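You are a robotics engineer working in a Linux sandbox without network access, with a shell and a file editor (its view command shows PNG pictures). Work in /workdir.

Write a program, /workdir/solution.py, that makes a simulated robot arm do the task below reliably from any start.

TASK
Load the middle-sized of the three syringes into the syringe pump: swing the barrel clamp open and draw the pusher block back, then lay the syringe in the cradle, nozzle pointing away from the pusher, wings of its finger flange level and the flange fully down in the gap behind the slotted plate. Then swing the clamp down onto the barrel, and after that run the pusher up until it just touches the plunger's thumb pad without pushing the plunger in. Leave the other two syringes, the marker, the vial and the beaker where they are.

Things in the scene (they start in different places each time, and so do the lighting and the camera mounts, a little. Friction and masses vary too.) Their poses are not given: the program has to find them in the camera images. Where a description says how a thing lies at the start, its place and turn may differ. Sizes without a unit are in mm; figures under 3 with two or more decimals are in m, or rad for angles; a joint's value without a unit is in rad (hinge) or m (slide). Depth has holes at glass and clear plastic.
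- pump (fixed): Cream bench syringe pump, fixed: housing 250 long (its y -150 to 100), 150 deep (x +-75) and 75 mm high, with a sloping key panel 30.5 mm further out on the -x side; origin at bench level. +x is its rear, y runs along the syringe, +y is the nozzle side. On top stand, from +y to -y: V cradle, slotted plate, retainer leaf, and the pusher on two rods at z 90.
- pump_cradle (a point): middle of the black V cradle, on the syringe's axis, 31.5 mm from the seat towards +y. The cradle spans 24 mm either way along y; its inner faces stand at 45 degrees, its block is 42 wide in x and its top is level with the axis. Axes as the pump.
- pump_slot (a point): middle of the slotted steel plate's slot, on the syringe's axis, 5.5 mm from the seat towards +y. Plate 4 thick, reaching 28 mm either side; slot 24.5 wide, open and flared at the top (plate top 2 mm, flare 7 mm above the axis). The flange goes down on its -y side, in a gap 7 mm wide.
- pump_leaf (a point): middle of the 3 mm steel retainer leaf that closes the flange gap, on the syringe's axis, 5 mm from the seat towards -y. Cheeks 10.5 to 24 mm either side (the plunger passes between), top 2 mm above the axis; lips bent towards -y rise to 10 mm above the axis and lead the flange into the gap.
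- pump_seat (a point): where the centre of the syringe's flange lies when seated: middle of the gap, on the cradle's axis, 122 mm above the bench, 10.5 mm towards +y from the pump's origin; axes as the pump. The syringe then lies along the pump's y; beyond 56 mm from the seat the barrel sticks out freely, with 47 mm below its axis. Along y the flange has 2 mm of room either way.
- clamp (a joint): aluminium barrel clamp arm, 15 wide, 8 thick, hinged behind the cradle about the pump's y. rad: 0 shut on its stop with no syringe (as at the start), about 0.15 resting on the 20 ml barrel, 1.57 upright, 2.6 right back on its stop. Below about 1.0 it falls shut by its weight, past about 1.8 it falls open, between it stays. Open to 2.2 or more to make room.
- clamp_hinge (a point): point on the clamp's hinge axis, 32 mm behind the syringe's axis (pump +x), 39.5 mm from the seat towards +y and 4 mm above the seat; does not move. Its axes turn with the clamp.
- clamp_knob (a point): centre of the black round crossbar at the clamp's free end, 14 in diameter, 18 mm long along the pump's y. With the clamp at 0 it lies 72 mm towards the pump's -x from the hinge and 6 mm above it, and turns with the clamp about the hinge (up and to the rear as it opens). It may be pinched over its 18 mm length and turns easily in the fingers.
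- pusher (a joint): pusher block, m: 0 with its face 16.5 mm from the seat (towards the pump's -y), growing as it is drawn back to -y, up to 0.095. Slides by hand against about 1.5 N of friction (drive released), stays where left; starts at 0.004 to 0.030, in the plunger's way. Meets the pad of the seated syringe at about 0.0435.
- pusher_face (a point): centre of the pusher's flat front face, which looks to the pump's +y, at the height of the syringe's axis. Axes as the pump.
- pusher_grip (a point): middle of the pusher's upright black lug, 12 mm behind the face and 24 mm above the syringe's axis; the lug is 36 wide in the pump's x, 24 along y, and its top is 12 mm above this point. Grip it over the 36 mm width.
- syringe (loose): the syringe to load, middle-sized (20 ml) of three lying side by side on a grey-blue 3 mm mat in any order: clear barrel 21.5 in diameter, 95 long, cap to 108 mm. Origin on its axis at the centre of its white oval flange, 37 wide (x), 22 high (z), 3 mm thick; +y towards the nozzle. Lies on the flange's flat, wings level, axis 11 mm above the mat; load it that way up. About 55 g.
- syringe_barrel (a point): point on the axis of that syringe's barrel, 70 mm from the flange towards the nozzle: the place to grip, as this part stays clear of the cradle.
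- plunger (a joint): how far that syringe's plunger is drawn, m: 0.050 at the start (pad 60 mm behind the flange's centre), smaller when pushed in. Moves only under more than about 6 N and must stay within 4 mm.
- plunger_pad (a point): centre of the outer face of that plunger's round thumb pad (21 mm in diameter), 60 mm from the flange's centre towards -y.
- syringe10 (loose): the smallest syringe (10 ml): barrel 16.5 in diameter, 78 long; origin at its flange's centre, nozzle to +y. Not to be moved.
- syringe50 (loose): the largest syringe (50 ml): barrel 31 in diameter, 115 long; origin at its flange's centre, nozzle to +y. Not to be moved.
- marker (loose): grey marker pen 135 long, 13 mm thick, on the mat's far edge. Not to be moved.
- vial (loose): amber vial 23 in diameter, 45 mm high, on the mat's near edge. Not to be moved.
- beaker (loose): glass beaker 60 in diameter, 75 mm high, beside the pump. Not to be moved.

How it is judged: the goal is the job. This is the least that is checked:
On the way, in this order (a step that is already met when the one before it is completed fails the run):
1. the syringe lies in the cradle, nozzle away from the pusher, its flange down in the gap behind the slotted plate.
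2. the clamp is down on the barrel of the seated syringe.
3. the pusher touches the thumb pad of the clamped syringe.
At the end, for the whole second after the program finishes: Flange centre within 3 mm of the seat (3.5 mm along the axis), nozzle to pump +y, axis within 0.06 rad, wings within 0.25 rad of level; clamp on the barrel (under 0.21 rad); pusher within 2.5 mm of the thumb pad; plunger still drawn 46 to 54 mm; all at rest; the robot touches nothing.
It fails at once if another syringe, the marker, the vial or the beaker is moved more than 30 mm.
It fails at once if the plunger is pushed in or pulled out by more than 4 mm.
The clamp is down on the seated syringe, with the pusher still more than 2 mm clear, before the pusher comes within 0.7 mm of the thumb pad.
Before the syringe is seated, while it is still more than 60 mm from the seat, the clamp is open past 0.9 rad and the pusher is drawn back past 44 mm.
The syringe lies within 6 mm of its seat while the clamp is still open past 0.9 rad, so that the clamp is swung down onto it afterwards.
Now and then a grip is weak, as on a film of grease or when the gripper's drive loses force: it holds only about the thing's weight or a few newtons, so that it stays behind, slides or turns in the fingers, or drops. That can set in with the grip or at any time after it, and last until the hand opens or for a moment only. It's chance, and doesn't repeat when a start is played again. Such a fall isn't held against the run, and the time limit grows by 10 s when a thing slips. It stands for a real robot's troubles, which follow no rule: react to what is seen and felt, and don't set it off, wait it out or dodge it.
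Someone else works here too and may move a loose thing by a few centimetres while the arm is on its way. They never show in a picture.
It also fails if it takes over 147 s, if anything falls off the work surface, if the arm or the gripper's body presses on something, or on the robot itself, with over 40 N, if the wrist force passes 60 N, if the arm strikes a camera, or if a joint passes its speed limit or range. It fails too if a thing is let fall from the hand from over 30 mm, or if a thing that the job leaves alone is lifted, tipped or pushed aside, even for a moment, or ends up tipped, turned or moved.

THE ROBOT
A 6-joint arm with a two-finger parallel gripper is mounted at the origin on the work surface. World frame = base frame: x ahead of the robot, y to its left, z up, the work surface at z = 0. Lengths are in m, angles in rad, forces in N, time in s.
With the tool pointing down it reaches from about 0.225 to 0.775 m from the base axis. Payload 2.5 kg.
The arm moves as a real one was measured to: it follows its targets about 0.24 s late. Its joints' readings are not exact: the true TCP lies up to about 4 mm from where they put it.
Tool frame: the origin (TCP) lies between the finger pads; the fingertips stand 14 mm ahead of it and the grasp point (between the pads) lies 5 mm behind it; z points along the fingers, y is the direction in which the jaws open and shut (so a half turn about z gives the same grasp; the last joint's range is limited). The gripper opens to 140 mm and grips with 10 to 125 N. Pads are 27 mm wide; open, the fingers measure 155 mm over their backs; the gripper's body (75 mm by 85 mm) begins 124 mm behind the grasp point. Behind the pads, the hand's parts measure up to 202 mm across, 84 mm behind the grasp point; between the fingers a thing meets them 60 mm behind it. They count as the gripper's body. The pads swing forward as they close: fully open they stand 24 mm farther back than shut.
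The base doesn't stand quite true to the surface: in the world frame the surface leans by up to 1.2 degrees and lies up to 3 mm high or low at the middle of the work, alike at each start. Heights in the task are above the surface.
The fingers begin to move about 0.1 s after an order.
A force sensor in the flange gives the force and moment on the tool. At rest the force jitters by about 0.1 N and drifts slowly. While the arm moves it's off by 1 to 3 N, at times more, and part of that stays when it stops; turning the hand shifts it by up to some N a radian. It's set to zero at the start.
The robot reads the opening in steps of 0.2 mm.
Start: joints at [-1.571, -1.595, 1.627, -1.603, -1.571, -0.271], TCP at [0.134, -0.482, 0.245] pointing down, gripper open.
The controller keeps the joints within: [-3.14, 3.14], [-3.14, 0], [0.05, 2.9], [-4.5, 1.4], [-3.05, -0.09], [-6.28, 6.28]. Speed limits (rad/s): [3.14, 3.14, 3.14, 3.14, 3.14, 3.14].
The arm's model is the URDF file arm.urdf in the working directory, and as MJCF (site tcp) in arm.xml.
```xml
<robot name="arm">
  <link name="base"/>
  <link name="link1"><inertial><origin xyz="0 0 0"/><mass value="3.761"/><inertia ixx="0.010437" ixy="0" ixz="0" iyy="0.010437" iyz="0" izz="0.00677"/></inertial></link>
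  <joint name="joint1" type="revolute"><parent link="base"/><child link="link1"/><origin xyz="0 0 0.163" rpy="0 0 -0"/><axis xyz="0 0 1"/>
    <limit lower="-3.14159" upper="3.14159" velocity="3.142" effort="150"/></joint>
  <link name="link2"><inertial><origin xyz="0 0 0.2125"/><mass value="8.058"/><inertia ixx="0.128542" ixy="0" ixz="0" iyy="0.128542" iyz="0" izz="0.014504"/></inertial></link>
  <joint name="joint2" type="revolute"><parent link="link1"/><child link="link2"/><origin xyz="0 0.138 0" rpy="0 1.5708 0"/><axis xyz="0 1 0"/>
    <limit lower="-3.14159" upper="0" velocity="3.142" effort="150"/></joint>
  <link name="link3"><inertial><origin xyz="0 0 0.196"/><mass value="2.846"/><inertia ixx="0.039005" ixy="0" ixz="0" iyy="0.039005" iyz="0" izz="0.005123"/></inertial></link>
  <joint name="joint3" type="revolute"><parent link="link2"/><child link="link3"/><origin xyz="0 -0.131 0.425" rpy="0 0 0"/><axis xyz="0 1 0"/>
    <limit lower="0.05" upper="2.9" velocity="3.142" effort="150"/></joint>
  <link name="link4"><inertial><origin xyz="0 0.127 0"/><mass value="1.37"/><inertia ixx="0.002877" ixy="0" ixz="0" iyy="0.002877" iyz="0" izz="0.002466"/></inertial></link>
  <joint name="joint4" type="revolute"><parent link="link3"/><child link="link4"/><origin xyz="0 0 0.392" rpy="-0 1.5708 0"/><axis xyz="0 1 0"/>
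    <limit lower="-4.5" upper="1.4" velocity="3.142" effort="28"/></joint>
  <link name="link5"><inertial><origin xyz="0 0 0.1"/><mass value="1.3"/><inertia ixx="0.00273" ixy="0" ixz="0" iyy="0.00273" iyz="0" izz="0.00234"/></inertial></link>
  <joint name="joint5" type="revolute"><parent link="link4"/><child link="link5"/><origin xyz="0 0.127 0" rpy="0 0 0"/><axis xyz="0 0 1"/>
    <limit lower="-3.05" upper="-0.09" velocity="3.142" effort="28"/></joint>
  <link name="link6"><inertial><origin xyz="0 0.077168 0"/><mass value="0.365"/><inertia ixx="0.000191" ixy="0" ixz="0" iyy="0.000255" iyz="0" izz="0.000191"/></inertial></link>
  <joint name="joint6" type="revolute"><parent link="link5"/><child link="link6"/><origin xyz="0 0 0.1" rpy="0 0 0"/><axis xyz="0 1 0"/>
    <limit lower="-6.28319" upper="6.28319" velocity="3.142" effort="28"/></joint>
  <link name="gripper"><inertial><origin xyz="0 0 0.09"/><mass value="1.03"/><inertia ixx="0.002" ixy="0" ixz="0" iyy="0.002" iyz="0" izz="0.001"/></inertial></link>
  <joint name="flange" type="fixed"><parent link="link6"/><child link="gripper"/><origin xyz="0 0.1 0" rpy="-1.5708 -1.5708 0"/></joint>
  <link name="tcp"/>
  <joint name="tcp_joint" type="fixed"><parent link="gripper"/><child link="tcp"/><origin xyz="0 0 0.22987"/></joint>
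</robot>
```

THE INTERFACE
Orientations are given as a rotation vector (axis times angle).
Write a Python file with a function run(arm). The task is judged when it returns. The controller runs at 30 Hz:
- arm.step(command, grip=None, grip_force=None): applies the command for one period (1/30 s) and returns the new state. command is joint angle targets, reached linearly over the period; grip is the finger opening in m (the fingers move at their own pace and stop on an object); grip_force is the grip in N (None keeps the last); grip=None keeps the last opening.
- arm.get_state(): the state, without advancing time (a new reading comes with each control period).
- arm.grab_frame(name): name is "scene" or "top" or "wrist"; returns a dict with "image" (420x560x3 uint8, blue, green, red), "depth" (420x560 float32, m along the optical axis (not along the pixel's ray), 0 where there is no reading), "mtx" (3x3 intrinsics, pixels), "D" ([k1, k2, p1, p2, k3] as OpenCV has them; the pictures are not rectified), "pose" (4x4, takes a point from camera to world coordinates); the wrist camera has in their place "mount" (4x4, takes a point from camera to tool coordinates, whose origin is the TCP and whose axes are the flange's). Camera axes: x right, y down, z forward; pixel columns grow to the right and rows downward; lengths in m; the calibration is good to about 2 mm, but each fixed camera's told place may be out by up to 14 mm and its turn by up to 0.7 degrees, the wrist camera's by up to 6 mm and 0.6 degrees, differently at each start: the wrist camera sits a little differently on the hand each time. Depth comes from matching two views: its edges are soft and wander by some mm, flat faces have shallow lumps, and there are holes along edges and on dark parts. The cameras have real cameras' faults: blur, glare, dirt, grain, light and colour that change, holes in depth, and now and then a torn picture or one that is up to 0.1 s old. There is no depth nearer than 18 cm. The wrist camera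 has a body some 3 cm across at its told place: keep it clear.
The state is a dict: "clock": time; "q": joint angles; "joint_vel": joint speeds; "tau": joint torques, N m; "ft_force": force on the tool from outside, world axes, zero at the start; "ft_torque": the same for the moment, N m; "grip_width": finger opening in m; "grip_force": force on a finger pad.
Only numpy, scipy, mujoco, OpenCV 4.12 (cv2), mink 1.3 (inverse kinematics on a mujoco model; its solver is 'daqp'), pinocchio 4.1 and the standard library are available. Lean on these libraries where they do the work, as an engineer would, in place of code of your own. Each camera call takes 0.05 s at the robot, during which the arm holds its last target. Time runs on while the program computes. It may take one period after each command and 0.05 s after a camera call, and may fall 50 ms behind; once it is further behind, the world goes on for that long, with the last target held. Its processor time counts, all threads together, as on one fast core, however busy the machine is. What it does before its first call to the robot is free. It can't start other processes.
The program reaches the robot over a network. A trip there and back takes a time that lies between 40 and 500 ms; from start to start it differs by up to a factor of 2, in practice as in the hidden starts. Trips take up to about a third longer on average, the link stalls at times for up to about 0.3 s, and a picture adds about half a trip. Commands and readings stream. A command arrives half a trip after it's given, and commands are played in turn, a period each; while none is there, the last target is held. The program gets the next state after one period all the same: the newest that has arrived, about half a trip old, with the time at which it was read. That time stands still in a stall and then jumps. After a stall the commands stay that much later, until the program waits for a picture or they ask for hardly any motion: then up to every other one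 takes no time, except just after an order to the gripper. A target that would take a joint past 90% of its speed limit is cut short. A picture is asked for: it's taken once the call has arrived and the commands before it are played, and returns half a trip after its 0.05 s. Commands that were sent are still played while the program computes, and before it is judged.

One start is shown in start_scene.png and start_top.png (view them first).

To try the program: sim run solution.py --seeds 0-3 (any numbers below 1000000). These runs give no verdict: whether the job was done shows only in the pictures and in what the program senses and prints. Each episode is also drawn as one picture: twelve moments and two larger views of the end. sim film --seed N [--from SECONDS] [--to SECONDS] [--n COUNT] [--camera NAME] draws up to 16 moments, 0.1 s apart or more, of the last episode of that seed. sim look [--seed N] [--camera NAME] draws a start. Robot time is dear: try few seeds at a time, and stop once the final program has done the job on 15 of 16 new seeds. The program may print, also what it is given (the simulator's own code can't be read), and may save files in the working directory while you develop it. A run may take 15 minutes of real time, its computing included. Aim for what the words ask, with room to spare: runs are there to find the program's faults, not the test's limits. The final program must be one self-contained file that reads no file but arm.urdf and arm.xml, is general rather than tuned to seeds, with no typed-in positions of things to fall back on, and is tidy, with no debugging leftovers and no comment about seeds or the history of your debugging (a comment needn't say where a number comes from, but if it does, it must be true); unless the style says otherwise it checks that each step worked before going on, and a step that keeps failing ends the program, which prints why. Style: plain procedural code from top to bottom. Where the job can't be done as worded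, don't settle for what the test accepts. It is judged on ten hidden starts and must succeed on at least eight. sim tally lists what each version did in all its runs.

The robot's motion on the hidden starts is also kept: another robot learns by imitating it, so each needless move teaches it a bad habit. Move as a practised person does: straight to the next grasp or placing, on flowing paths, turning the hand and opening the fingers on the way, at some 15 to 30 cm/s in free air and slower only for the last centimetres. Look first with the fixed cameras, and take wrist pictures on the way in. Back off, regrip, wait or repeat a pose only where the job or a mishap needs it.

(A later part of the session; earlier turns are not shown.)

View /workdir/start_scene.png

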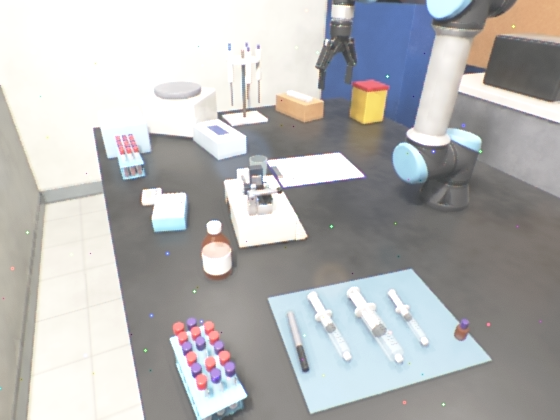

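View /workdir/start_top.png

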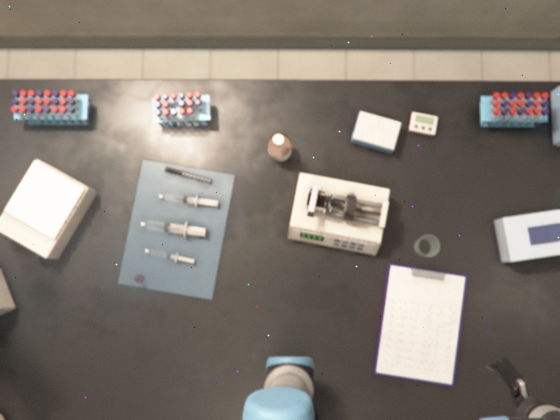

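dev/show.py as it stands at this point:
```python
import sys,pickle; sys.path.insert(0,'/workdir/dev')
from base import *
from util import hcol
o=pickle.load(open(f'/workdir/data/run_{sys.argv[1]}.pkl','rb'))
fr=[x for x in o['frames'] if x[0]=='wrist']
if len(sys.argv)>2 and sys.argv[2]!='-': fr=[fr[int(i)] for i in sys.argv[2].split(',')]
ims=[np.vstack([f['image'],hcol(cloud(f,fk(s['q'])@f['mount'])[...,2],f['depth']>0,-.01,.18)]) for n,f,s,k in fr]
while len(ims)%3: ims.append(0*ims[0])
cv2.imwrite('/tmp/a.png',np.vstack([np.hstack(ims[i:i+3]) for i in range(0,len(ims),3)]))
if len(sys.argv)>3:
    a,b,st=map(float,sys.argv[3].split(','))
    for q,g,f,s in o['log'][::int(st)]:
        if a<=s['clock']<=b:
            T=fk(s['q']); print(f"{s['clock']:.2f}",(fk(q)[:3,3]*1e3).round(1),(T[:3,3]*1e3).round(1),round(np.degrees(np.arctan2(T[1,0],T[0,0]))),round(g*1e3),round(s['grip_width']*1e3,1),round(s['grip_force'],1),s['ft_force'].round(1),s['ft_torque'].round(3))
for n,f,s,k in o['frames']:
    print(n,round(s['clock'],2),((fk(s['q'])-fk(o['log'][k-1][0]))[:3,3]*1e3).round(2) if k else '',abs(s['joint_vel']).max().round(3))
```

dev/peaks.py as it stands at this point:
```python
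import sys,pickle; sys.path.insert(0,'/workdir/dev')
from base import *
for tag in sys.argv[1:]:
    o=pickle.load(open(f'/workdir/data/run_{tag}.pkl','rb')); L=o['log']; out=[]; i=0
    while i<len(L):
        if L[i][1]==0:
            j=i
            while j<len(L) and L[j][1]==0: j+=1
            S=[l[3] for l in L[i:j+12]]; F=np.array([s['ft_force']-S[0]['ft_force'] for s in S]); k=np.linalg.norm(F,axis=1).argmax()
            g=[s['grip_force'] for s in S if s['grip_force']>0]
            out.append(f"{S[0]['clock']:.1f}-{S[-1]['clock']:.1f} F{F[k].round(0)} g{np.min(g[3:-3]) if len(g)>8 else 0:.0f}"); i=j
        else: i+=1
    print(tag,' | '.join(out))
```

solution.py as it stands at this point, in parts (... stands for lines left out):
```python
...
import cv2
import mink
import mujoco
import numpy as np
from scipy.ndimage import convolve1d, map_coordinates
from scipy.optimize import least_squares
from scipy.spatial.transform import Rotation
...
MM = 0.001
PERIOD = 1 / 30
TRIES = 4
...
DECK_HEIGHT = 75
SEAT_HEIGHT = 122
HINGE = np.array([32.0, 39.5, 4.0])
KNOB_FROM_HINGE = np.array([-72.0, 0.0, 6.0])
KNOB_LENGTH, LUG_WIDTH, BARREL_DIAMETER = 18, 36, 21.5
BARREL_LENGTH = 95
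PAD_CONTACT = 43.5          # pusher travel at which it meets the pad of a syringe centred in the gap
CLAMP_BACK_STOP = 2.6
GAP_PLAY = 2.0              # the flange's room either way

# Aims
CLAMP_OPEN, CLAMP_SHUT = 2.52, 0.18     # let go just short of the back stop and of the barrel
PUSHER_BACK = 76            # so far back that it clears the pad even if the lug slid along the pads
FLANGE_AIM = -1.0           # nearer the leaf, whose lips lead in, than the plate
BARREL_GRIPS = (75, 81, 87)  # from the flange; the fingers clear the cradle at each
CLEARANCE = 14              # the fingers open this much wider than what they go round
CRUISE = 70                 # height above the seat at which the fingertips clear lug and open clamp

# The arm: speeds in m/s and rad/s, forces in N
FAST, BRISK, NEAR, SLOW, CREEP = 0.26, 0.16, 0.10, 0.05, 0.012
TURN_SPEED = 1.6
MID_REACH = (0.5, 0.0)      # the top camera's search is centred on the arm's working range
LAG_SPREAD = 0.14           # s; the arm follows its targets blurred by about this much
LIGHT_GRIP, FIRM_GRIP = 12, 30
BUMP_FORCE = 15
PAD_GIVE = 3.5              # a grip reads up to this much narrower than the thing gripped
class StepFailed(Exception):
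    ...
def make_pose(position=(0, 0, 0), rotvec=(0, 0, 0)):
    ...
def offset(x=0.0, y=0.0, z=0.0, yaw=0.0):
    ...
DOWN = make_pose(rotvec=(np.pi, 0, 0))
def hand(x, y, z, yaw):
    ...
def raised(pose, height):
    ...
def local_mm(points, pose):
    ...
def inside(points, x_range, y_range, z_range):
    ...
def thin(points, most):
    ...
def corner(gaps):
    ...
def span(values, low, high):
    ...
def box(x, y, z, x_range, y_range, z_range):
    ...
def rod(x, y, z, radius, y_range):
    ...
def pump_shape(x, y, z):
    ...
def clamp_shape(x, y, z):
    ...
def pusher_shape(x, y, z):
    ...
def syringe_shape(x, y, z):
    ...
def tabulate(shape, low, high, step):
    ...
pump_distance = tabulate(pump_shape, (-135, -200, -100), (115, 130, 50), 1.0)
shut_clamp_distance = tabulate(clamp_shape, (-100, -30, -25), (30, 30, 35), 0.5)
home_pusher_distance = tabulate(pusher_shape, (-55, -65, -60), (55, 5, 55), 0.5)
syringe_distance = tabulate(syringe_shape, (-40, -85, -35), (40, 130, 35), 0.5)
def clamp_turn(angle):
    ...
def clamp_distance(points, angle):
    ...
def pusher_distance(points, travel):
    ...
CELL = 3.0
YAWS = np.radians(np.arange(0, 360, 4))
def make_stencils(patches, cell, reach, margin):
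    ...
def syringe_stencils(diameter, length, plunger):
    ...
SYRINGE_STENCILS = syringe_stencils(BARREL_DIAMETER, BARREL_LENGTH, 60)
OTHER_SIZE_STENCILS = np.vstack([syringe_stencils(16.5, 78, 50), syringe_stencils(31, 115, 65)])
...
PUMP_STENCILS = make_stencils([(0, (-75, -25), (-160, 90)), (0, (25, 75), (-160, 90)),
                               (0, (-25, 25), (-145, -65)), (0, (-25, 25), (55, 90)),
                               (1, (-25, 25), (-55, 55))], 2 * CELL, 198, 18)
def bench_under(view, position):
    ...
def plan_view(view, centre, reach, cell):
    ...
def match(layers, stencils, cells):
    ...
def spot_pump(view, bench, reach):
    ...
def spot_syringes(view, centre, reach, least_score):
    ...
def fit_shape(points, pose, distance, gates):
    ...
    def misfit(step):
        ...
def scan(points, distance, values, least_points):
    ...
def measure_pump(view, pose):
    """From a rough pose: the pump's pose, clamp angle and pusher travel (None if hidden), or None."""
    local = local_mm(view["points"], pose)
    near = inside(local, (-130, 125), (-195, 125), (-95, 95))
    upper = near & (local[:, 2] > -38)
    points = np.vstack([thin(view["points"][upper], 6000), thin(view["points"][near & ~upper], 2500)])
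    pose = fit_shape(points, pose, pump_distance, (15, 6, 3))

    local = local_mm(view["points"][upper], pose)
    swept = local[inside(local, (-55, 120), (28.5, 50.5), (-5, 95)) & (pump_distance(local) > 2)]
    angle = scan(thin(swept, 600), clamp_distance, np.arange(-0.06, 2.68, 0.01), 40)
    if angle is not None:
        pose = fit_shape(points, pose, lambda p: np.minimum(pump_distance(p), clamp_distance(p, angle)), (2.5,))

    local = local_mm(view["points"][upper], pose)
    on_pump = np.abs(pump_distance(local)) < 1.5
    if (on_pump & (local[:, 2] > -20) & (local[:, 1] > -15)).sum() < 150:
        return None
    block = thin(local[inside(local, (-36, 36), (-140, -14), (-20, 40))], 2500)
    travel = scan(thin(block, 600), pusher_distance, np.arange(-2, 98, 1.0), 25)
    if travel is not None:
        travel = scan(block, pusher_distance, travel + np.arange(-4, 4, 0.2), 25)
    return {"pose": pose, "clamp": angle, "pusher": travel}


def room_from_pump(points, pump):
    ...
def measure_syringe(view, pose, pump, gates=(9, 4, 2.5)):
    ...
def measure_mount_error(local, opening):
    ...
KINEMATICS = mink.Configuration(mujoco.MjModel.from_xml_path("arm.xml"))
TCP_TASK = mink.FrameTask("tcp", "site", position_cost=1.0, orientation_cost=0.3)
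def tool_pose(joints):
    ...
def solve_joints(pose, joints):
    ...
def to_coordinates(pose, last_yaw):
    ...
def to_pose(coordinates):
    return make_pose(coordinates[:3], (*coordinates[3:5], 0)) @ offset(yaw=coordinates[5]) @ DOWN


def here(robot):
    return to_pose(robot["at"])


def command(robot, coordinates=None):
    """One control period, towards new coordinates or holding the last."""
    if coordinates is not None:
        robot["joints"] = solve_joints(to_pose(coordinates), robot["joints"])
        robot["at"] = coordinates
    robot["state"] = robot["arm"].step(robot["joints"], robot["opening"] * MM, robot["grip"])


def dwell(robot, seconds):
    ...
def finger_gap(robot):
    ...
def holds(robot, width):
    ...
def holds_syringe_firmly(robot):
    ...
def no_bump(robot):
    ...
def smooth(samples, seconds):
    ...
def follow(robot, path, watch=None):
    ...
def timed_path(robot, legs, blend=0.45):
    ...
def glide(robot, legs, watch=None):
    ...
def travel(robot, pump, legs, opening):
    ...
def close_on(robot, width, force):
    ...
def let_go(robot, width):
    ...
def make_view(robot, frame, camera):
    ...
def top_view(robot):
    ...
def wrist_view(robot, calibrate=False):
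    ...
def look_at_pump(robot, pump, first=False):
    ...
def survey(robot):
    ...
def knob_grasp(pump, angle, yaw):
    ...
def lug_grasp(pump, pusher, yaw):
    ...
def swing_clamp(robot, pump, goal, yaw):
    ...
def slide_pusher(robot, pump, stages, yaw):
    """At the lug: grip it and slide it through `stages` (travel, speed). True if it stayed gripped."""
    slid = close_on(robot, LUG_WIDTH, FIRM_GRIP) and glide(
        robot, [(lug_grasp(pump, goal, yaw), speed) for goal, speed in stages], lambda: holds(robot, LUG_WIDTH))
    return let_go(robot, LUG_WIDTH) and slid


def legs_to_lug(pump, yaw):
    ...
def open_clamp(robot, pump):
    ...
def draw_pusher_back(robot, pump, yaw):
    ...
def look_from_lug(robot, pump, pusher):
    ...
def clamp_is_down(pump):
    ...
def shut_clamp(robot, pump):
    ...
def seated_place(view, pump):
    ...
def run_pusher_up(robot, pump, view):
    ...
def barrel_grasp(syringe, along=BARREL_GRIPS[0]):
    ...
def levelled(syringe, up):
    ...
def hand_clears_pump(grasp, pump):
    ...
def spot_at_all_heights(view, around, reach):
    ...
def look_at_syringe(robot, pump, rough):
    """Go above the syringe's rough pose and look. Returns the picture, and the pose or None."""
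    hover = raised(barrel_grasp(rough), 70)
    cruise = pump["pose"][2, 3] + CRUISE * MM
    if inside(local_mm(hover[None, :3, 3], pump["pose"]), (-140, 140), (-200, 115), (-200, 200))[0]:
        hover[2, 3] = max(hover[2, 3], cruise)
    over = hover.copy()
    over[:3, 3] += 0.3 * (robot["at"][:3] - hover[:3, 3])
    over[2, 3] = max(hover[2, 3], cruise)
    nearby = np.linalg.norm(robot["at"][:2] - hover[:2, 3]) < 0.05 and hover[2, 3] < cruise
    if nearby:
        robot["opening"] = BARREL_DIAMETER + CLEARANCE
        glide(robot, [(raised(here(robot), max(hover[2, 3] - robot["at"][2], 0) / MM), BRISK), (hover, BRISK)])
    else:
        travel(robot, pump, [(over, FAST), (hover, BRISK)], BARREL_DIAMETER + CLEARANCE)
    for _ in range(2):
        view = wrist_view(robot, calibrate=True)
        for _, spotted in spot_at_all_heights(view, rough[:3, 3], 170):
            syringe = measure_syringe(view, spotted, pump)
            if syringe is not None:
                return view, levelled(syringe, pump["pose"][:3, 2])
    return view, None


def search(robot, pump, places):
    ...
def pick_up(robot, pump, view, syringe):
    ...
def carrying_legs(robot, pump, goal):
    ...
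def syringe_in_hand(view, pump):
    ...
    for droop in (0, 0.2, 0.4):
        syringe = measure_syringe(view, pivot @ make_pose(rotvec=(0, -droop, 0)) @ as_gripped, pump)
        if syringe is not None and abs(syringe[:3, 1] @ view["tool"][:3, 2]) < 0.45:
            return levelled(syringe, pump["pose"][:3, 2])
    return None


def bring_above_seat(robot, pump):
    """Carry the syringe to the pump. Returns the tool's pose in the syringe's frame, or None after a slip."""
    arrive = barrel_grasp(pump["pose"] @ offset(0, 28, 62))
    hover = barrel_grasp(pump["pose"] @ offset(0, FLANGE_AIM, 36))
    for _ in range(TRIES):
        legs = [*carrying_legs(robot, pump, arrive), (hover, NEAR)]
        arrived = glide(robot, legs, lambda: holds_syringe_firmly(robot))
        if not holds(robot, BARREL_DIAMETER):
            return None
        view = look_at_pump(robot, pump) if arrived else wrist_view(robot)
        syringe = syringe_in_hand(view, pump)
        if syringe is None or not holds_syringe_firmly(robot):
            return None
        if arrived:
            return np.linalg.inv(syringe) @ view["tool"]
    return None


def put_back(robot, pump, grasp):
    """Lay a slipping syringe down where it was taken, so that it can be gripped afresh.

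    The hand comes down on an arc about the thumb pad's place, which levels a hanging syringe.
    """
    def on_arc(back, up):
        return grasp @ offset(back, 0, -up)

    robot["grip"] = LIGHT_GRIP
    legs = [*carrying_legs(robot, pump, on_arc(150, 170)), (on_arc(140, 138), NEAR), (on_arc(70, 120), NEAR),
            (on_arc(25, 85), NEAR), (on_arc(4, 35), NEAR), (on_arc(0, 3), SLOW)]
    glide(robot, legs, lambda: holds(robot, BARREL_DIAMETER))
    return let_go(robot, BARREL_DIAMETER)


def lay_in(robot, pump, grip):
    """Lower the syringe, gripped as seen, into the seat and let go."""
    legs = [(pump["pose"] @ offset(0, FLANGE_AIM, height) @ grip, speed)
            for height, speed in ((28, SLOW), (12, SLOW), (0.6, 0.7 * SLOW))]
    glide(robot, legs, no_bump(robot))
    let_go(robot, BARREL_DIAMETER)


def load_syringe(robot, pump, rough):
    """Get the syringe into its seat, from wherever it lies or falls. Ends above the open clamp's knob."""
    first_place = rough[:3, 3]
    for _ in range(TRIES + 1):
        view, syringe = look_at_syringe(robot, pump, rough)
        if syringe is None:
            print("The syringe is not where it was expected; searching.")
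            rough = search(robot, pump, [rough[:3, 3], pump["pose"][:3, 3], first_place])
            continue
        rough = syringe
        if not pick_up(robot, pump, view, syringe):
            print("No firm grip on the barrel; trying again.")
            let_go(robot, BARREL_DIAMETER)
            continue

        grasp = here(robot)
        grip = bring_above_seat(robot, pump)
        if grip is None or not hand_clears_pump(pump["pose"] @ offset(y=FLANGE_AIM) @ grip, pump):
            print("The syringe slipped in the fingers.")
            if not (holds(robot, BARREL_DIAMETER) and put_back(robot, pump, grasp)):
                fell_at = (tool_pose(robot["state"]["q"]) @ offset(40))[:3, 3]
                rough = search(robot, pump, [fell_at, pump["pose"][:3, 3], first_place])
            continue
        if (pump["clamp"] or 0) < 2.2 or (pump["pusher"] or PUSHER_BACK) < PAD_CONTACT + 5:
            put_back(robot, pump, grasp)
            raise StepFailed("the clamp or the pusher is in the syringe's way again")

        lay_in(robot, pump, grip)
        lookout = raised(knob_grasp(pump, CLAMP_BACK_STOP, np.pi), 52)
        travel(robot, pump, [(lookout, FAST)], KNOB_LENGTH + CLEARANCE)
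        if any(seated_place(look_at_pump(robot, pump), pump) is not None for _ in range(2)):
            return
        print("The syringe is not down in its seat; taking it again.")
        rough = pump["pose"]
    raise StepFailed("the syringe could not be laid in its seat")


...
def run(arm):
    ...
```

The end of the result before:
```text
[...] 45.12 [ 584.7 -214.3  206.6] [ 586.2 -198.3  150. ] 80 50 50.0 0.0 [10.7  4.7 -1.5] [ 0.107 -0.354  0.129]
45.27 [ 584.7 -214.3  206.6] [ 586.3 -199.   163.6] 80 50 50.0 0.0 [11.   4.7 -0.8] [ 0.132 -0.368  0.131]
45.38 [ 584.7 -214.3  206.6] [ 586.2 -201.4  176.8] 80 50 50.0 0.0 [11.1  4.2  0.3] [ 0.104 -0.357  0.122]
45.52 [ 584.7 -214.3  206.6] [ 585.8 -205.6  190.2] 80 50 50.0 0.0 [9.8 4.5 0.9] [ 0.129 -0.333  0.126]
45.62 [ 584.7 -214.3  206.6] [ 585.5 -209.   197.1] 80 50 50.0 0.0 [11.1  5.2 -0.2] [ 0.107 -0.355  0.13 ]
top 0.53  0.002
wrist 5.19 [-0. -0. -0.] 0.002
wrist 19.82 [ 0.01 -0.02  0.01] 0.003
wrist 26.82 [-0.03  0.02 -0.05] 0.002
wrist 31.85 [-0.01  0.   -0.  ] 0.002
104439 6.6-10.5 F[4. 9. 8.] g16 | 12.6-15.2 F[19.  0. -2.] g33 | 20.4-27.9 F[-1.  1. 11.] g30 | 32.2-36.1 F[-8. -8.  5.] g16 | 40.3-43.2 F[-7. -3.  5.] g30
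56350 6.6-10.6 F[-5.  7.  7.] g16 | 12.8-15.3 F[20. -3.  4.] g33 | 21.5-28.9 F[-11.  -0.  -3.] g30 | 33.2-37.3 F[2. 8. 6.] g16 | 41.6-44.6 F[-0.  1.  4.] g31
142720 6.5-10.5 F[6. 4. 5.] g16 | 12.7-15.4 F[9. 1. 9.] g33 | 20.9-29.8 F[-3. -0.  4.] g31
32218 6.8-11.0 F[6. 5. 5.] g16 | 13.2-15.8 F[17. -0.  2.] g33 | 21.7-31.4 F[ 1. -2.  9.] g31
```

```bash
cd /workdir; python3 - <<'E'
s=open('solution.py').read()
s=s.replace('''    travel = scan(thin(block, 600), pusher_distance, np.arange(-2, 98, 1.0), 25)
    if travel is not None:
        travel = scan(block, pusher_distance, travel + np.arange(-4, 4, 0.2), 25)
    return {"pose": pose, "clamp": angle, "pusher": travel}''','''    beside_plunger = block[np.abs(block[:, 0]) > 12]
    pusher = scan(thin(beside_plunger, 600), pusher_distance, np.arange(-2, 98, 1.0), 25)
    if pusher is not None:
        pusher = scan(block, pusher_distance, pusher + np.arange(-4, 4, 0.2), 25)
    return {"pose": pose, "clamp": angle, "pusher": pusher}''')
s=s.replace("CLEARANCE = 14 ","CLEARANCE = 13 ")
s=s.replace("close_on(robot, LUG_WIDTH, FIRM_GRIP)","close_on(robot, LUG_WIDTH, LIGHT_GRIP)")
s=s.replace("(0.6, 0.7 * SLOW)","(0.3, 0.7 * SLOW)")
open('solution.py','w').write(s)
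E
sim run dev/trace.py --seeds 5-8
```

```text
seed 5: ran (47.93 s, 1.11 s of it while the program computed)
  peaks (forces smoothed over 0.04 s; joint_speed as a share of its limit): {'wrist_N': 16.75, 'joint_speed': 0.49}
  printed:
    tag 32218
    [5.5]   mount [5.4 0.  1.9]
    [20.2]   mount [ 5.3 -0.   1.9]
    [20.3]   moved (array([ 2., -6.,  1.]), array([-0.,  0.,  0.]))
    [26.4]   syr/pump [-0.15 -1.13 34.73] [-0.001 -0.002 -0.004] clamp 2.6 pusher 62.87 gap 18.24
    [28.3]   grip [-0.2 74.8  7.8] [-0.     0.004  0.005]
    [31.7]   syr/pump [ 0.19 -1.1   0.3 ] [-0.003 -0.011  0.002] clamp 2.6 pusher 75.41 gap 30.81
    [39.9]   syr/pump [ 0.48 -1.    0.28] [-0.002  0.027 -0.012] clamp 0.141 pusher 75.29 gap 30.79
    [46.3]   syr/pump [-0.06 -0.59  0.28] [-0.006  0.002  0.009] clamp 0.142 pusher 43.53 gap -0.56
    [46.3] Done: the syringe is seated and clamped, and the pusher touches its pad.
    pics 7
seed 6: ran (45.82 s, 0.9 s of it while the program computed)
  peaks (forces smoothed over 0.04 s; joint_speed as a share of its limit): {'wrist_N': 8.86, 'joint_speed': 0.49}
  printed:
    tag 156607
    [4.6]   mount [ 0.2  0.  -4.2]
    [19.1]   mount [-0.   0.1 -3.3]
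    [19.2]   moved (array([-5., -4.,  4.]), array([ 0.,  0., -3.]))
    [25.4]   syr/pump [ 0.27 -1.81 34.92] [ 0.003 -0.013 -0.005] clamp 2.596 pusher 76.87 gap 31.56
    [27.2]   grip [-0.3 75.6  6.8] [-0.003  0.009  0.004]
    [30.3]   syr/pump [ 0.29 -0.78  0.23] [-0.003  0.021 -0.004] clamp 2.597 pusher 76.12 gap 31.84
    [38.2]   syr/pump [ 0.44 -0.74  0.38] [-0.003  0.012 -0.016] clamp 0.147 pusher 76.43 gap 32.18
    [44.3]   syr/pump [0.44 0.01 0.46] [-0.002  0.022  0.001] clamp 0.15 pusher 43.04 gap -0.44
    [44.3] Done: the syringe is seated and clamped, and the pusher touches its pad.
    pics 7
seed 7: ran (57.58 s, 1.73 s of it while the program computed)
  peaks (forces smoothed over 0.04 s; joint_speed as a share of its limit): {'wrist_N': 10.32, 'joint_speed': 0.48}
  printed:
    tag 123638
    [5.0]   mount [-0.2 -3.   0.4]
    [19.9]   mount [-0.2 -2.9 -0.8]
    [19.9]   moved (array([ 1., -6.,  1.]), array([ 0.,  1., -1.]))
    [23.7]   syringe none
    [23.8]   syringe none
    [23.8]   syringe none
    [23.8] The syringe slipped in the fingers.
    [30.4]   mount [ 0.  -2.9 -1.5]
    [30.6]   moved (array([ 2., -2.,  2.]), array([-0.,  0., -1.]))
    [37.1]   syr/pump [ 0.07 -2.31 36.85] [-0.006 -0.003  0.002] clamp 2.599 pusher 77.28 gap 31.47
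    [38.9]   grip [-0.1 75.5  6.6] [-0.004  0.006 -0.003]
    [42.2]   syr/pump [ 0.46 -0.16  0.55] [-0.002  0.036  0.   ] clamp 2.599 pusher 76.33 gap 32.67
    [50.0]   syr/pump [ 0.08 -0.6   0.57] [0.001 0.005 0.005] clamp 0.149 pusher 77.03 gap 32.94
    [56.1]   syr/pump [0.09 0.69 0.5 ] [0.001 0.005 0.002] clamp 0.15 pusher 42.93 gap 0.12
    [56.1] Done: the syringe is seated and clamped, and the pusher touches its pad.
    pics 10
seed 8: ran (47.34 s, 1.04 s of it while the program computed)
  peaks (forces smoothed over 0.04 s; joint_speed as a share of its limit): {'wrist_N': 14.21, 'joint_speed': 0.49}
  printed:
    tag 111288
    [5.2]   mount [-0.9 -3.1 -0.8]
    [19.7]   mount [-1.  -3.1 -0.6]
    [19.8]   moved (array([ 0., -2.,  2.]), array([-0.,  0.,  2.]))
    [26.1]   syr/pump [ 0.59 -2.54 35.27] [-0.002 -0.004  0.001] clamp 2.598 pusher 76.77 gap 30.73
    [27.9]   grip [-0.1 75.6  7. ] [-0.005 -0.001 -0.   ]
    [31.3]   syr/pump [ 0.44 -0.5   0.36] [-0.002 -0.032  0.   ] clamp 2.596 pusher 76.07 gap 32.06
    [39.4]   syr/pump [-0.31 -0.71  0.41] [-0.001  0.001  0.008] clamp 0.147 pusher 76.14 gap 31.93
    [45.8]   syr/pump [ 0.47 -0.13  0.42] [-0.005 -0.017 -0.002] clamp 0.148 pusher 43.15 gap -0.49
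    [45.8] Done: the syringe is seated and clamped, and the pusher touches its pad.
    pics 7
seed 5 drawn, picture: /workdir/pics/film_31_5.png
seed 6 drawn, picture: /workdir/pics/film_31_6.png
seed 7 drawn, picture: /workdir/pics/film_31_7.png
seed 8 drawn, picture: /workdir/pics/film_31_8.png
4 run
```

```bash
cd /workdir; python3 dev/show.py 123638 1,2,3 21,30,4 | cut -c1-120; sim film --seed 7 --from 22 --to 29.5 --n 16 --camera scene
```

View /tmp/a.png

```text
21.09 [537.7 461.4  28.7] [537.8 461.6  61.4] -67 34 34.4 0.0 [-0.7  0.7 -0.6] [-0.029 -0.019 -0.   ]
21.25 [537.7 461.4  28.7] [538.  461.4  47.8] -67 34 34.4 0.0 [0.2 0.8 0.2] [-0.029 -0.034  0.007]
21.37 [537.7 461.4  28.7] [537.9 461.3  39.8] -67 34 34.4 0.0 [ 0.7  0.5 -0. ] [-0.033 -0.045  0.003]
21.52 [537.7 461.4  28.7] [537.7 461.4  33.2] -67 0 34.4 0.0 [-0.5  0.7 -0.2] [-0.016 -0.03   0.006]
21.65 [537.7 461.4  28.7] [537.7 461.4  30.3] -67 0 34.4 0.0 [-0.1  0.5 -0.4] [-0.019 -0.025  0.007]
21.78 [537.7 461.4  28.7] [537.7 461.4  29.3] -67 0 34.4 0.0 [0.2 0.3 0. ] [-0.027 -0.035  0.005]
21.91 [537.7 461.4  28.7] [537.7 461.4  28.9] -67 0 34.4 0.0 [ 0.4  0.7 -0. ] [-0.019 -0.047  0.007]
22.04 [537.7 461.4  28.7] [537.8 461.5  29. ] -67 0 19.2 30.9 [0.2 0.3 2.2] [-0.026 -0.045  0.004]
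22.18 [537.7 461.4  29.2] [537.8 461.5  29. ] -67 0 19.2 30.9 [0.1 0.6 1.9] [-0.057  0.013  0.002]
22.32 [537.7 461.4  34.6] [537.7 461.4  28.8] -67 0 21.2 2.6 [0.2 0.2 0.4] [ 0.001 -0.091  0.005]
22.44 [537.7 461.4  40.7] [537.7 461.4  28.7] -67 0 21.4 2.1 [0.5 0.1 0.8] [-0.006 -0.089  0.011]
22.57 [537.7 461.4  41. ] [537.7 461.4  28.8] -67 0 21.4 2.0 [0.2 0.4 0.5] [-0.    -0.092  0.009]
22.73 [537.7 461.4  41. ] [537.6 461.4  29.2] -67 0 21.4 2.0 [ 0.6  0.3 -0.2] [-0.009 -0.073  0.015]
22.82 [537.7 461.4  41. ] [537.6 461.3  31.2] -67 0 21.4 1.9 [-0.2  0.8 -0.3] [-0.015 -0.057  0.009]
22.98 [537.7 461.4  41. ] [537.7 461.4  37. ] -67 0 20.8 0.8 [-1.1 -0.3  0.4] [-0.038  0.01  -0.003]
23.84 [537.7 461.4  41.2] [537.8 461.5  41.3] -67 0 16.9 2.0 [-0.6  0.1  0.8] [-0.038  0.068  0.002]
23.99 [537.7 461.4  45. ] [537.8 461.5  41.3] -67 0 16.9 2.0 [-0.5  0.3  0.8] [-0.045  0.068  0.01 ]
24.12 [537.7 461.4  58.1] [537.8 461.5  41.3] -67 0 16.9 2.0 [-0.8  0.2  1. ] [-0.051  0.074  0.006]
24.27 [537.7 461.4  78.1] [537.8 461.5  41.3] -67 0 16.9 2.0 [-0.6  0.4  0.9] [-0.043  0.064  0.006]
24.39 [537.7 461.4  99.3] [537.8 461.4  41.7] -67 0 16.2 2.1 [-0.6 -0.   0.7] [-0.055  0.075  0.01 ]
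24.46 [537.7 461.4 120.5] [537.8 461.5  42.6] -67 0 14.5 2.1 [-1.  -0.8  1.7] [-0.071  0.086 -0.01 ]
24.67 [537.7 461.4 141.7] [537.6 461.3  53.2] -67 0 0.0 0.0 [-0.8 -0.1 -0.9] [-0.021 -0.026  0.004]
24.77 [537.7 461.4 162.9] [537.7 461.4  64.3] -67 0 0.0 0.0 [-0.7  0.9 -0.1] [-0.015 -0.045  0.009]
24.87 [537.4 462.  184.6] [537.9 461.5  78. ] -67 0 0.0 0.0 [-0.8  1.1 -0.4] [-0.007 -0.028  0.007]
25.02 [535.6 466.5 209.9] [538.  461.6 100.5] -67 0 0.0 0.0 [-0.4 -0.3 -1.4] [-0.025 -0.015 -0.005]
25.20 [531.6 476.2 239.8] [538.1 461.6 129.2] -67 0 0.0 0.0 [-0.2  0.6  0.2] [-0.021 -0.024  0.001]
25.32 [526.7 488.  271.5] [538.1 461.7 147.7] -67 34 0.0 0.0 [ 0.4  0.8 -0.3] [-0.02  -0.033  0.01 ]
25.44 [522.6 497.8 297.7] [538.1 461.9 167.1] -67 34 0.0 0.0 [ 0.5  0.2 -0.2] [-0.03  -0.037  0.003]
25.59 [520.7 502.4 309.9] [537.2 464.  189.9] -67 34 0.0 0.0 [-0.1 -0.7 -1. ] [-0.076 -0.022 -0.006]
25.73 [520.5 503.  311.6] [534.9 470.4 217. ] -67 34 2.4 0.0 [ 0.3 -1.4 -0.4] [-0.064 -0.037 -0.001]
25.86 [520.5 503.  311.6] [531.7 479.4 244.4] -67 34 32.4 0.0 [-0.6  0.8 -0.8] [-0.023 -0.018  0.003]
25.98 [520.5 503.  311.6] [528.  489.  271.6] -67 34 34.4 0.0 [-0.8  0.5 -0.7] [ 0.01   0.019 -0.011]
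26.14 [520.5 503.  311.6] [523.9 497.9 296.5] -67 34 34.4 0.0 [-0.4  0.6 -0.1] [0.047 0.052 0.002]
26.27 [520.5 503.  311.6] [521.9 501.1 305.7] -67 34 34.4 0.0 [-0.8  0.1 -0.2] [ 0.016  0.038 -0.001]
27.51 [520.5 502.9 311.1] [520.5 503.  311.6] -67 34 34.4 0.0 [ 0.6  0.2 -0.5] [-0.008  0.001  0.004]
27.65 [520.8 501.8 305.6] [520.5 503.  311.6] -67 34 34.4 0.0 [ 0.2 -0.  -0.5] [-0.008  0.007  0.001]
27.75 [521.7 499.  290.8] [520.5 503.  311.6] -67 34 34.4 0.0 [ 0.1 -0.  -1. ] [-0.01   0.001  0.005]
27.86 [522.9 495.1 270.8] [520.5 503.  311.6] -67 34 34.4 0.0 [ 0.7  0.1 -0.5] [-0.009  0.007  0.003]
28.06 [524.2 491.1 250.3] [520.6 502.8 310.5] -67 34 34.4 0.0 [0.2 0.2 0.4] [ 0.003  0.004 -0.004]
28.15 [525.4 487.2 229.8] [520.7 502.3 308. ] -67 34 34.4 0.0 [-0.7  0.1 -0.1] [-0.009 -0.001  0.001]
28.28 [526.6 483.2 209.3] [521.2 501.4 302.7] -67 34 34.4 0.0 [0.3 1.8 1.4] [0.012 0.012 0.003]
28.46 [527.8 479.3 188.8] [522.4 498.2 285.8] -67 34 34.4 0.0 [-2.2  0.7  0.3] [-0.003  0.017 -0.002]
28.53 [529.1 475.3 168.3] [523.1 496.4 275.9] -67 34 34.4 0.0 [-1.4  0.5  0.6] [0.012 0.015 0.008]
28.68 [530.3 471.3 147.9] [524.4 492.5 255.5] -67 34 34.4 0.0 [-1.3  1.2 -1.8] [-0.005 -0.001  0.006]
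28.82 [531.5 467.4 127.4] [525.7 488.4 234.2] -67 34 34.4 0.0 [-0.   0.9  0.3] [-0.007  0.003  0.004]
28.98 [532.6 463.8 109.1] [527.2 483.7 209.9] -67 34 34.4 0.0 [-1.3 -1.1  0.8] [-0.022 -0.016  0.006]
29.09 [533.2 461.8  98.8] [528.2 480.2 192. ] -67 34 34.4 0.0 [0.1 1.1 1.9] [-0.022 -0.023  0.004]
29.23 [533.4 461.4  96.7] [529.5 476.  170.2] -66 34 34.4 0.0 [-0.   0.5 -0.3] [-0.035 -0.025 -0.008]
29.39 [533.4 461.4  96.6] [530.9 471.2 145.8] -66 34 34.4 0.0 [ 0.5 -0.1  1. ] [-0.02  -0.004 -0.008]
29.52 [533.4 461.4  96.6] [531.9 467.6 127.3] -66 34 34.4 0.0 [0.8 0.9 1.1] [-0.044 -0.028 -0.002]
29.65 [533.4 461.4  96.6] [532.7 464.4 111.4] -66 34 34.4 0.0 [-1.8 -0.4 -0.4] [-0.043 -0.006 -0.003]
29.77 [533.4 461.4  96.6] [533.  462.6 102.7] -66 34 34.4 0.0 [-0.4  0.4  0.4] [-0.046 -0.026 -0.002]
top 0.44  0.002
wrist 4.98 [-0.01 -0.01 -0.  ] 0.001
wrist 19.85 [ 0.   -0.02  0.  ] 0.001
wrist 23.68 [0.13 0.08 0.25] 0.002
wrist 26.97 [ 0.   -0.   -0.02] 0.002
wrist 30.45 [0.   0.01 0.03] 0.002
wrist 36.99 [-0.03  0.04 -0.05] 0.003
wrist 41.96 [-0.01  0.01  0.  ] 0.002
wrist 49.97 [-0.    0.02 -0.  ] 0.002
wrist 55.99 [ 0.    0.01 -0.02] 0.003
picture: /workdir/pics/part_0_7.png
```

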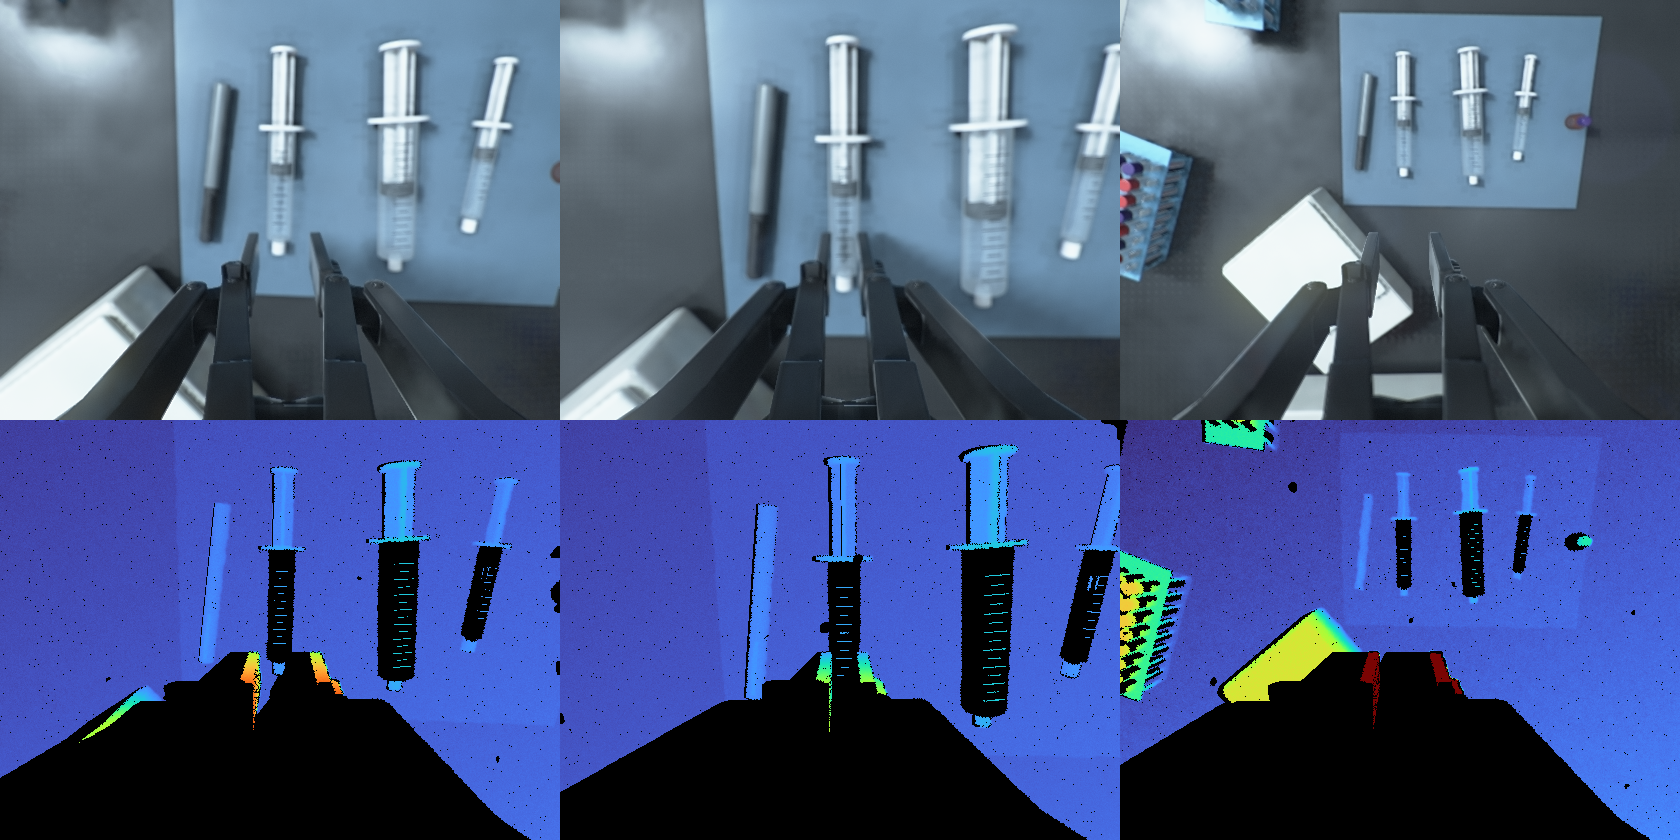

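```bash
cd /workdir; python3 - <<'E'
s=open('solution.py').read()
s=s.replace('''    if pusher is not None:
        pusher = scan(block, pusher_distance, pusher + np.arange(-4, 4, 0.2), 25)
''','''    if pusher is not None:
        # Its rear may be out of the picture, so its front decides.
        front = np.percentile(beside_plunger[np.abs(pusher_distance(beside_plunger, pusher)) < 15, 1], 98)
        pusher = scan(block, pusher_distance, -16.5 - front + np.arange(-4, 5, 0.2), 25)
''')
a=s.index('def put_back'); b=s.index('def lay_in')
s=s[:a]+'''def put_back(robot, pump, grasp):
    """Lay a slipping syringe down where it was taken; True if it stayed in the fingers until then.

    From afar the hand comes down on an arc about the thumb pad's place, which levels a hanging syringe.
    """
    legs = [(grasp @ offset(z=-3), SLOW)]
    if not is_over(robot, grasp):
        start, *arc = (grasp @ offset(back, 0, -up)
                       for back, up in ((150, 170), (140, 140), (70, 122), (25, 85), (4, 35)))
        legs = [*carrying_legs(robot, pump, start), *((pose, NEAR) for pose in arc), *legs]
    robot["grip"] = LIGHT_GRIP
    glide(robot, legs, lambda: holds(robot, BARREL_DIAMETER))
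    return let_go(robot, BARREL_DIAMETER)


'''+s[b:]
s=s.replace('''def command(robot, coordinates=None):''','''def is_over(robot, pose):
    """Whether the hand is close above or below `pose`."""
    x, y, z = (robot["at"][:3] - pose[:3, 3]) / MM
    return np.hypot(x, y) < 30 and abs(z) < 100


def command(robot, coordinates=None):''')
s=s.replace('''    nearby = np.linalg.norm(robot["at"][:2] - hover[:2, 3]) < 0.05 and hover[2, 3] < cruise
    if nearby:
''','''    if is_over(robot, hover):
''')
s=s.replace('''            if not (holds(robot, BARREL_DIAMETER) and put_back(robot, pump, grasp)):
''','''            laid_down = holds(robot, BARREL_DIAMETER) and put_back(robot, pump, grasp)
            if not laid_down and not is_over(robot, grasp):
''')
open('solution.py','w').write(s)
E
cat > dev/fault.py <<'E'
import sys; sys.path.insert(0,'/workdir/dev')
import importlib.util
sp=importlib.util.spec_from_file_location('tr','/workdir/dev/trace.py'); tr=importlib.util.module_from_spec(sp); sp.loader.exec_module(tr)
import json
PLAN=json.load(open('/workdir/dev/plan.json'))
def run(arm):
    tag=str(int(abs(arm.get_state()['joint_vel'][0])*1e8)); fn,t0,dur,width,hide=PLAN[tag]; print('fault',PLAN[tag])
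    def setup(r,S):
        o=getattr(S,fn); st={'n':None,'used':False}
        def w(*a,**k):
            if not st['used']: st['n']=0; st['used']=True
            return o(*a,**k)
        setattr(S,fn,w)
        def hook(g,f):
            if st['n'] is not None:
                st['n']+=1
                if st['n']/30>t0 and g>0: st['n']=None
                elif t0<st['n']/30<t0+dur: return width/1e3,f
            return g,f
        r.hook=hook
        if hide:
            h=S.holds_syringe_firmly; S.holds_syringe_firmly=lambda rb:S.holds(rb,21.5)
    tr.run(arm,setup)
E
cat > dev/plan.json <<'E'
{"32218":["bring_above_seat",1.2,0.3,30,0],"156607":["bring_above_seat",2.1,0.3,30,0],"111288":["bring_above_seat",1.0,30,21.35,1],"142720":["lay_in",0.05,0.3,30,0]}
E
sim run dev/fault.py --seeds 3,5,6,8
```

```text
seed 3: stopped at 34.66 s: the force at the wrist passed 60 N (34.66 s, 0.62 s of it while the program computed)
  peaks (forces smoothed over 0.04 s; joint_speed as a share of its limit): {'wrist_N': 60.09, 'joint_speed': 0.44}
  printed:
    fault ['lay_in', 0.05, 0.3, 30, 0]
    tag 142720
    [4.9]   mount [ 0.8 -1.8 -2.5]
    [19.2]   mount [ 0.9 -1.6 -2.8]
    [19.2]   moved (array([-1.,  1.,  3.]), array([ 0.,  1., -2.]))
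    [23.2] The syringe slipped in the fingers.
    [26.6]   mount [ 0.9 -1.7 -2.6]
    [26.7]   moved (array([-0., -0.,  0.]), array([-0.,  0., -0.]))
    [32.8]   syr/pump [ 0.17 -1.49 35.33] [ 0.007 -0.007 -0.004] clamp 2.6 pusher 76.25 gap 31.26
seed 5: ran (58.67 s, 1.55 s of it while the program computed)
  peaks (forces smoothed over 0.04 s; joint_speed as a share of its limit): {'wrist_N': 17.27, 'joint_speed': 0.48}
  printed:
    fault ['bring_above_seat', 1.2, 0.3, 30, 0]
    tag 32218
    [5.4]   mount [5.4 0.1 2.1]
    [20.1]   mount [ 5.3 -0.   2.4]
    [20.2]   moved (array([ 2., -5.,  1.]), array([-0.,  0.,  0.]))
    [24.5] The syringe slipped in the fingers.
    [31.0]   mount [ 5.3 -0.   1.2]
    [31.1]   moved (array([ 2., -3., -2.]), array([2., 0., 1.]))
    [37.2]   syr/pump [-0.35 -1.21 35.07] [ 0.001  0.001 -0.002] clamp 2.599 pusher 75.81 gap 31.1
    [39.0]   grip [ 0.1 74.8  7.5] [-0.002  0.004  0.001]
    [42.4]   syr/pump [ 0.12 -1.45  0.22] [-0.005 -0.015 -0.001] clamp 2.6 pusher 75.63 gap 30.68
    [50.6]   syr/pump [-0.   -1.37  0.26] [-0.005 -0.001  0.005] clamp 0.14 pusher 75.4 gap 30.53
    [57.1]   syr/pump [ 0.08 -1.17  0.19] [-0.004 -0.004  0.003] clamp 0.142 pusher 44.07 gap -0.6
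    [57.1] Done: the syringe is seated and clamped, and the pusher touches its pad.
    pics 9
seed 6: ran (65.53 s, 8.07 s of it while the program computed)
  peaks (forces smoothed over 0.04 s; joint_speed as a share of its limit): {'wrist_N': 8.98, 'joint_speed': 0.49}
  printed:
    fault ['bring_above_seat', 2.1, 0.3, 30, 0]
    tag 156607
    [4.6]   mount [ 0.1  0.1 -4.7]
    [19.1]   mount [ 0.1  0.  -3.6]
    [19.3]   moved (array([-5., -4.,  4.]), array([ 0.,  0., -3.]))
    [24.2] The syringe slipped in the fingers.
    [40.0]   mount [ 0.2  0.1 -4.1]
    [40.1]   syringe none
    [40.2]   syringe none
    [40.2]   syringe none
    [40.2]   syringe none
    [41.4]   mount [ 0.1 -0.1 -4.4]
    [41.5]   syringe none
    [41.5]   syringe none
    [41.6]   syringe none
    [41.7]   syringe none
    [41.7]   syringe none
    [41.7]   moved None
    [41.7] The syringe is not where it was expected; searching.
    [46.5]   mount [ 0.2 -0.  -3.8]
    [46.7]   syringe none
    [46.7]   syringe none
    [46.8]   syringe none
    [46.8]   syringe none
    [47.9]   mount [ 0.1 -0.  -3.5]
    [47.9]   syringe none
    [48.2]   syringe none
    [48.2]   syringe none
    [48.3]   syringe none
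    [48.3]   moved None
    [48.3] The syringe is not where it was expected; searching.
    [53.2]   mount [ 0.2  0.1 -4.7]
    [53.3]   syringe none
    [53.3]   syringe none
    [53.4]   syringe none
    [53.4]   syringe none
    [53.4]   syringe none
    [53.5]   syringe none
    [54.6]   mount [ 0.1 -0.  -3.7]
    [54.8]   syringe none
    [54.8]   syringe none
    [54.8]   syringe none
    [54.9]   syringe none
    [54.9]   syringe none
    [54.9]   moved None
    [54.9] The syringe is not where it was expected; searching.
    [59.6]   mount [ 0.2 -0.1 -4.3]
    [59.7]   syringe none
    [59.8]   syringe none
    [59.8]   syringe none
    [59.8]   syringe none
    [59.9]   syringe none
    [60.0]   syringe none
    [61.1]   mount [ 0.2  0.  -4. ]
    [61.3]   syringe none
    [61.3]   syringe none
    [61.3]   syringe none
    [61.3]   syringe none
    [61.4]   syringe none
    [61.4]   syringe none
    [61.4]   moved None
    [61.4] The syringe is not where it was expected; searching.
    [64.1] Stopped: the syringe could not be laid in its seat.
    pics 20
seed 8: ran (60.41 s, 1.17 s of it while the program computed)
  peaks (forces smoothed over 0.04 s; joint_speed as a share of its limit): {'wrist_N': 14.15, 'joint_speed': 0.5}
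  printed:
    fault ['bring_above_seat', 1.0, 30, 21.35, 1]
    tag 111288
    [5.2]   mount [-0.9 -3.1 -0.7]
    [19.7]   mount [-1.1 -3.1 -1. ]
    [19.8]   moved (array([ 0., -3.,  2.]), array([-0.,  0.,  2.]))
    [26.1]   syringe none
    [26.1]   syringe none
    [26.1]   syringe none
    [26.1] The syringe slipped in the fingers.
    [32.8]   mount [-1.  -3.1 -0.2]
    [32.9]   moved (array([ 1., 33.,  1.]), array([ 0.,  0., -3.]))
    [39.3]   syr/pump [-0.35 -0.65 35.63] [ 0.001 -0.013 -0.001] clamp 2.598 pusher 76.49 gap 32.34
    [41.1]   grip [ 0.3 74.9  7.1] [-0.    -0.001 -0.   ]
    [44.5]   syr/pump [ 0.44 -0.61  0.52] [-0.005 -0.033  0.004] clamp 2.596 pusher 75.59 gap 31.48
    [52.5]   syr/pump [-0.26 -0.96  0.43] [-0.     0.036  0.011] clamp 0.149 pusher 75.99 gap 31.53
    [58.9]   syr/pump [ 0.28 -0.92  0.49] [-0.003 -0.014 -0.002] clamp 0.149 pusher 43.2 gap -1.22
    [58.9] Done: the syringe is seated and clamped, and the pusher touches its pad.
    pics 9
seed 3 drawn, picture: /workdir/pics/film_35_3.png
seed 5 drawn, picture: /workdir/pics/film_35_5.png
seed 6 drawn, picture: /workdir/pics/film_35_6.png
seed 8 drawn, picture: /workdir/pics/film_35_8.png
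4 run
```

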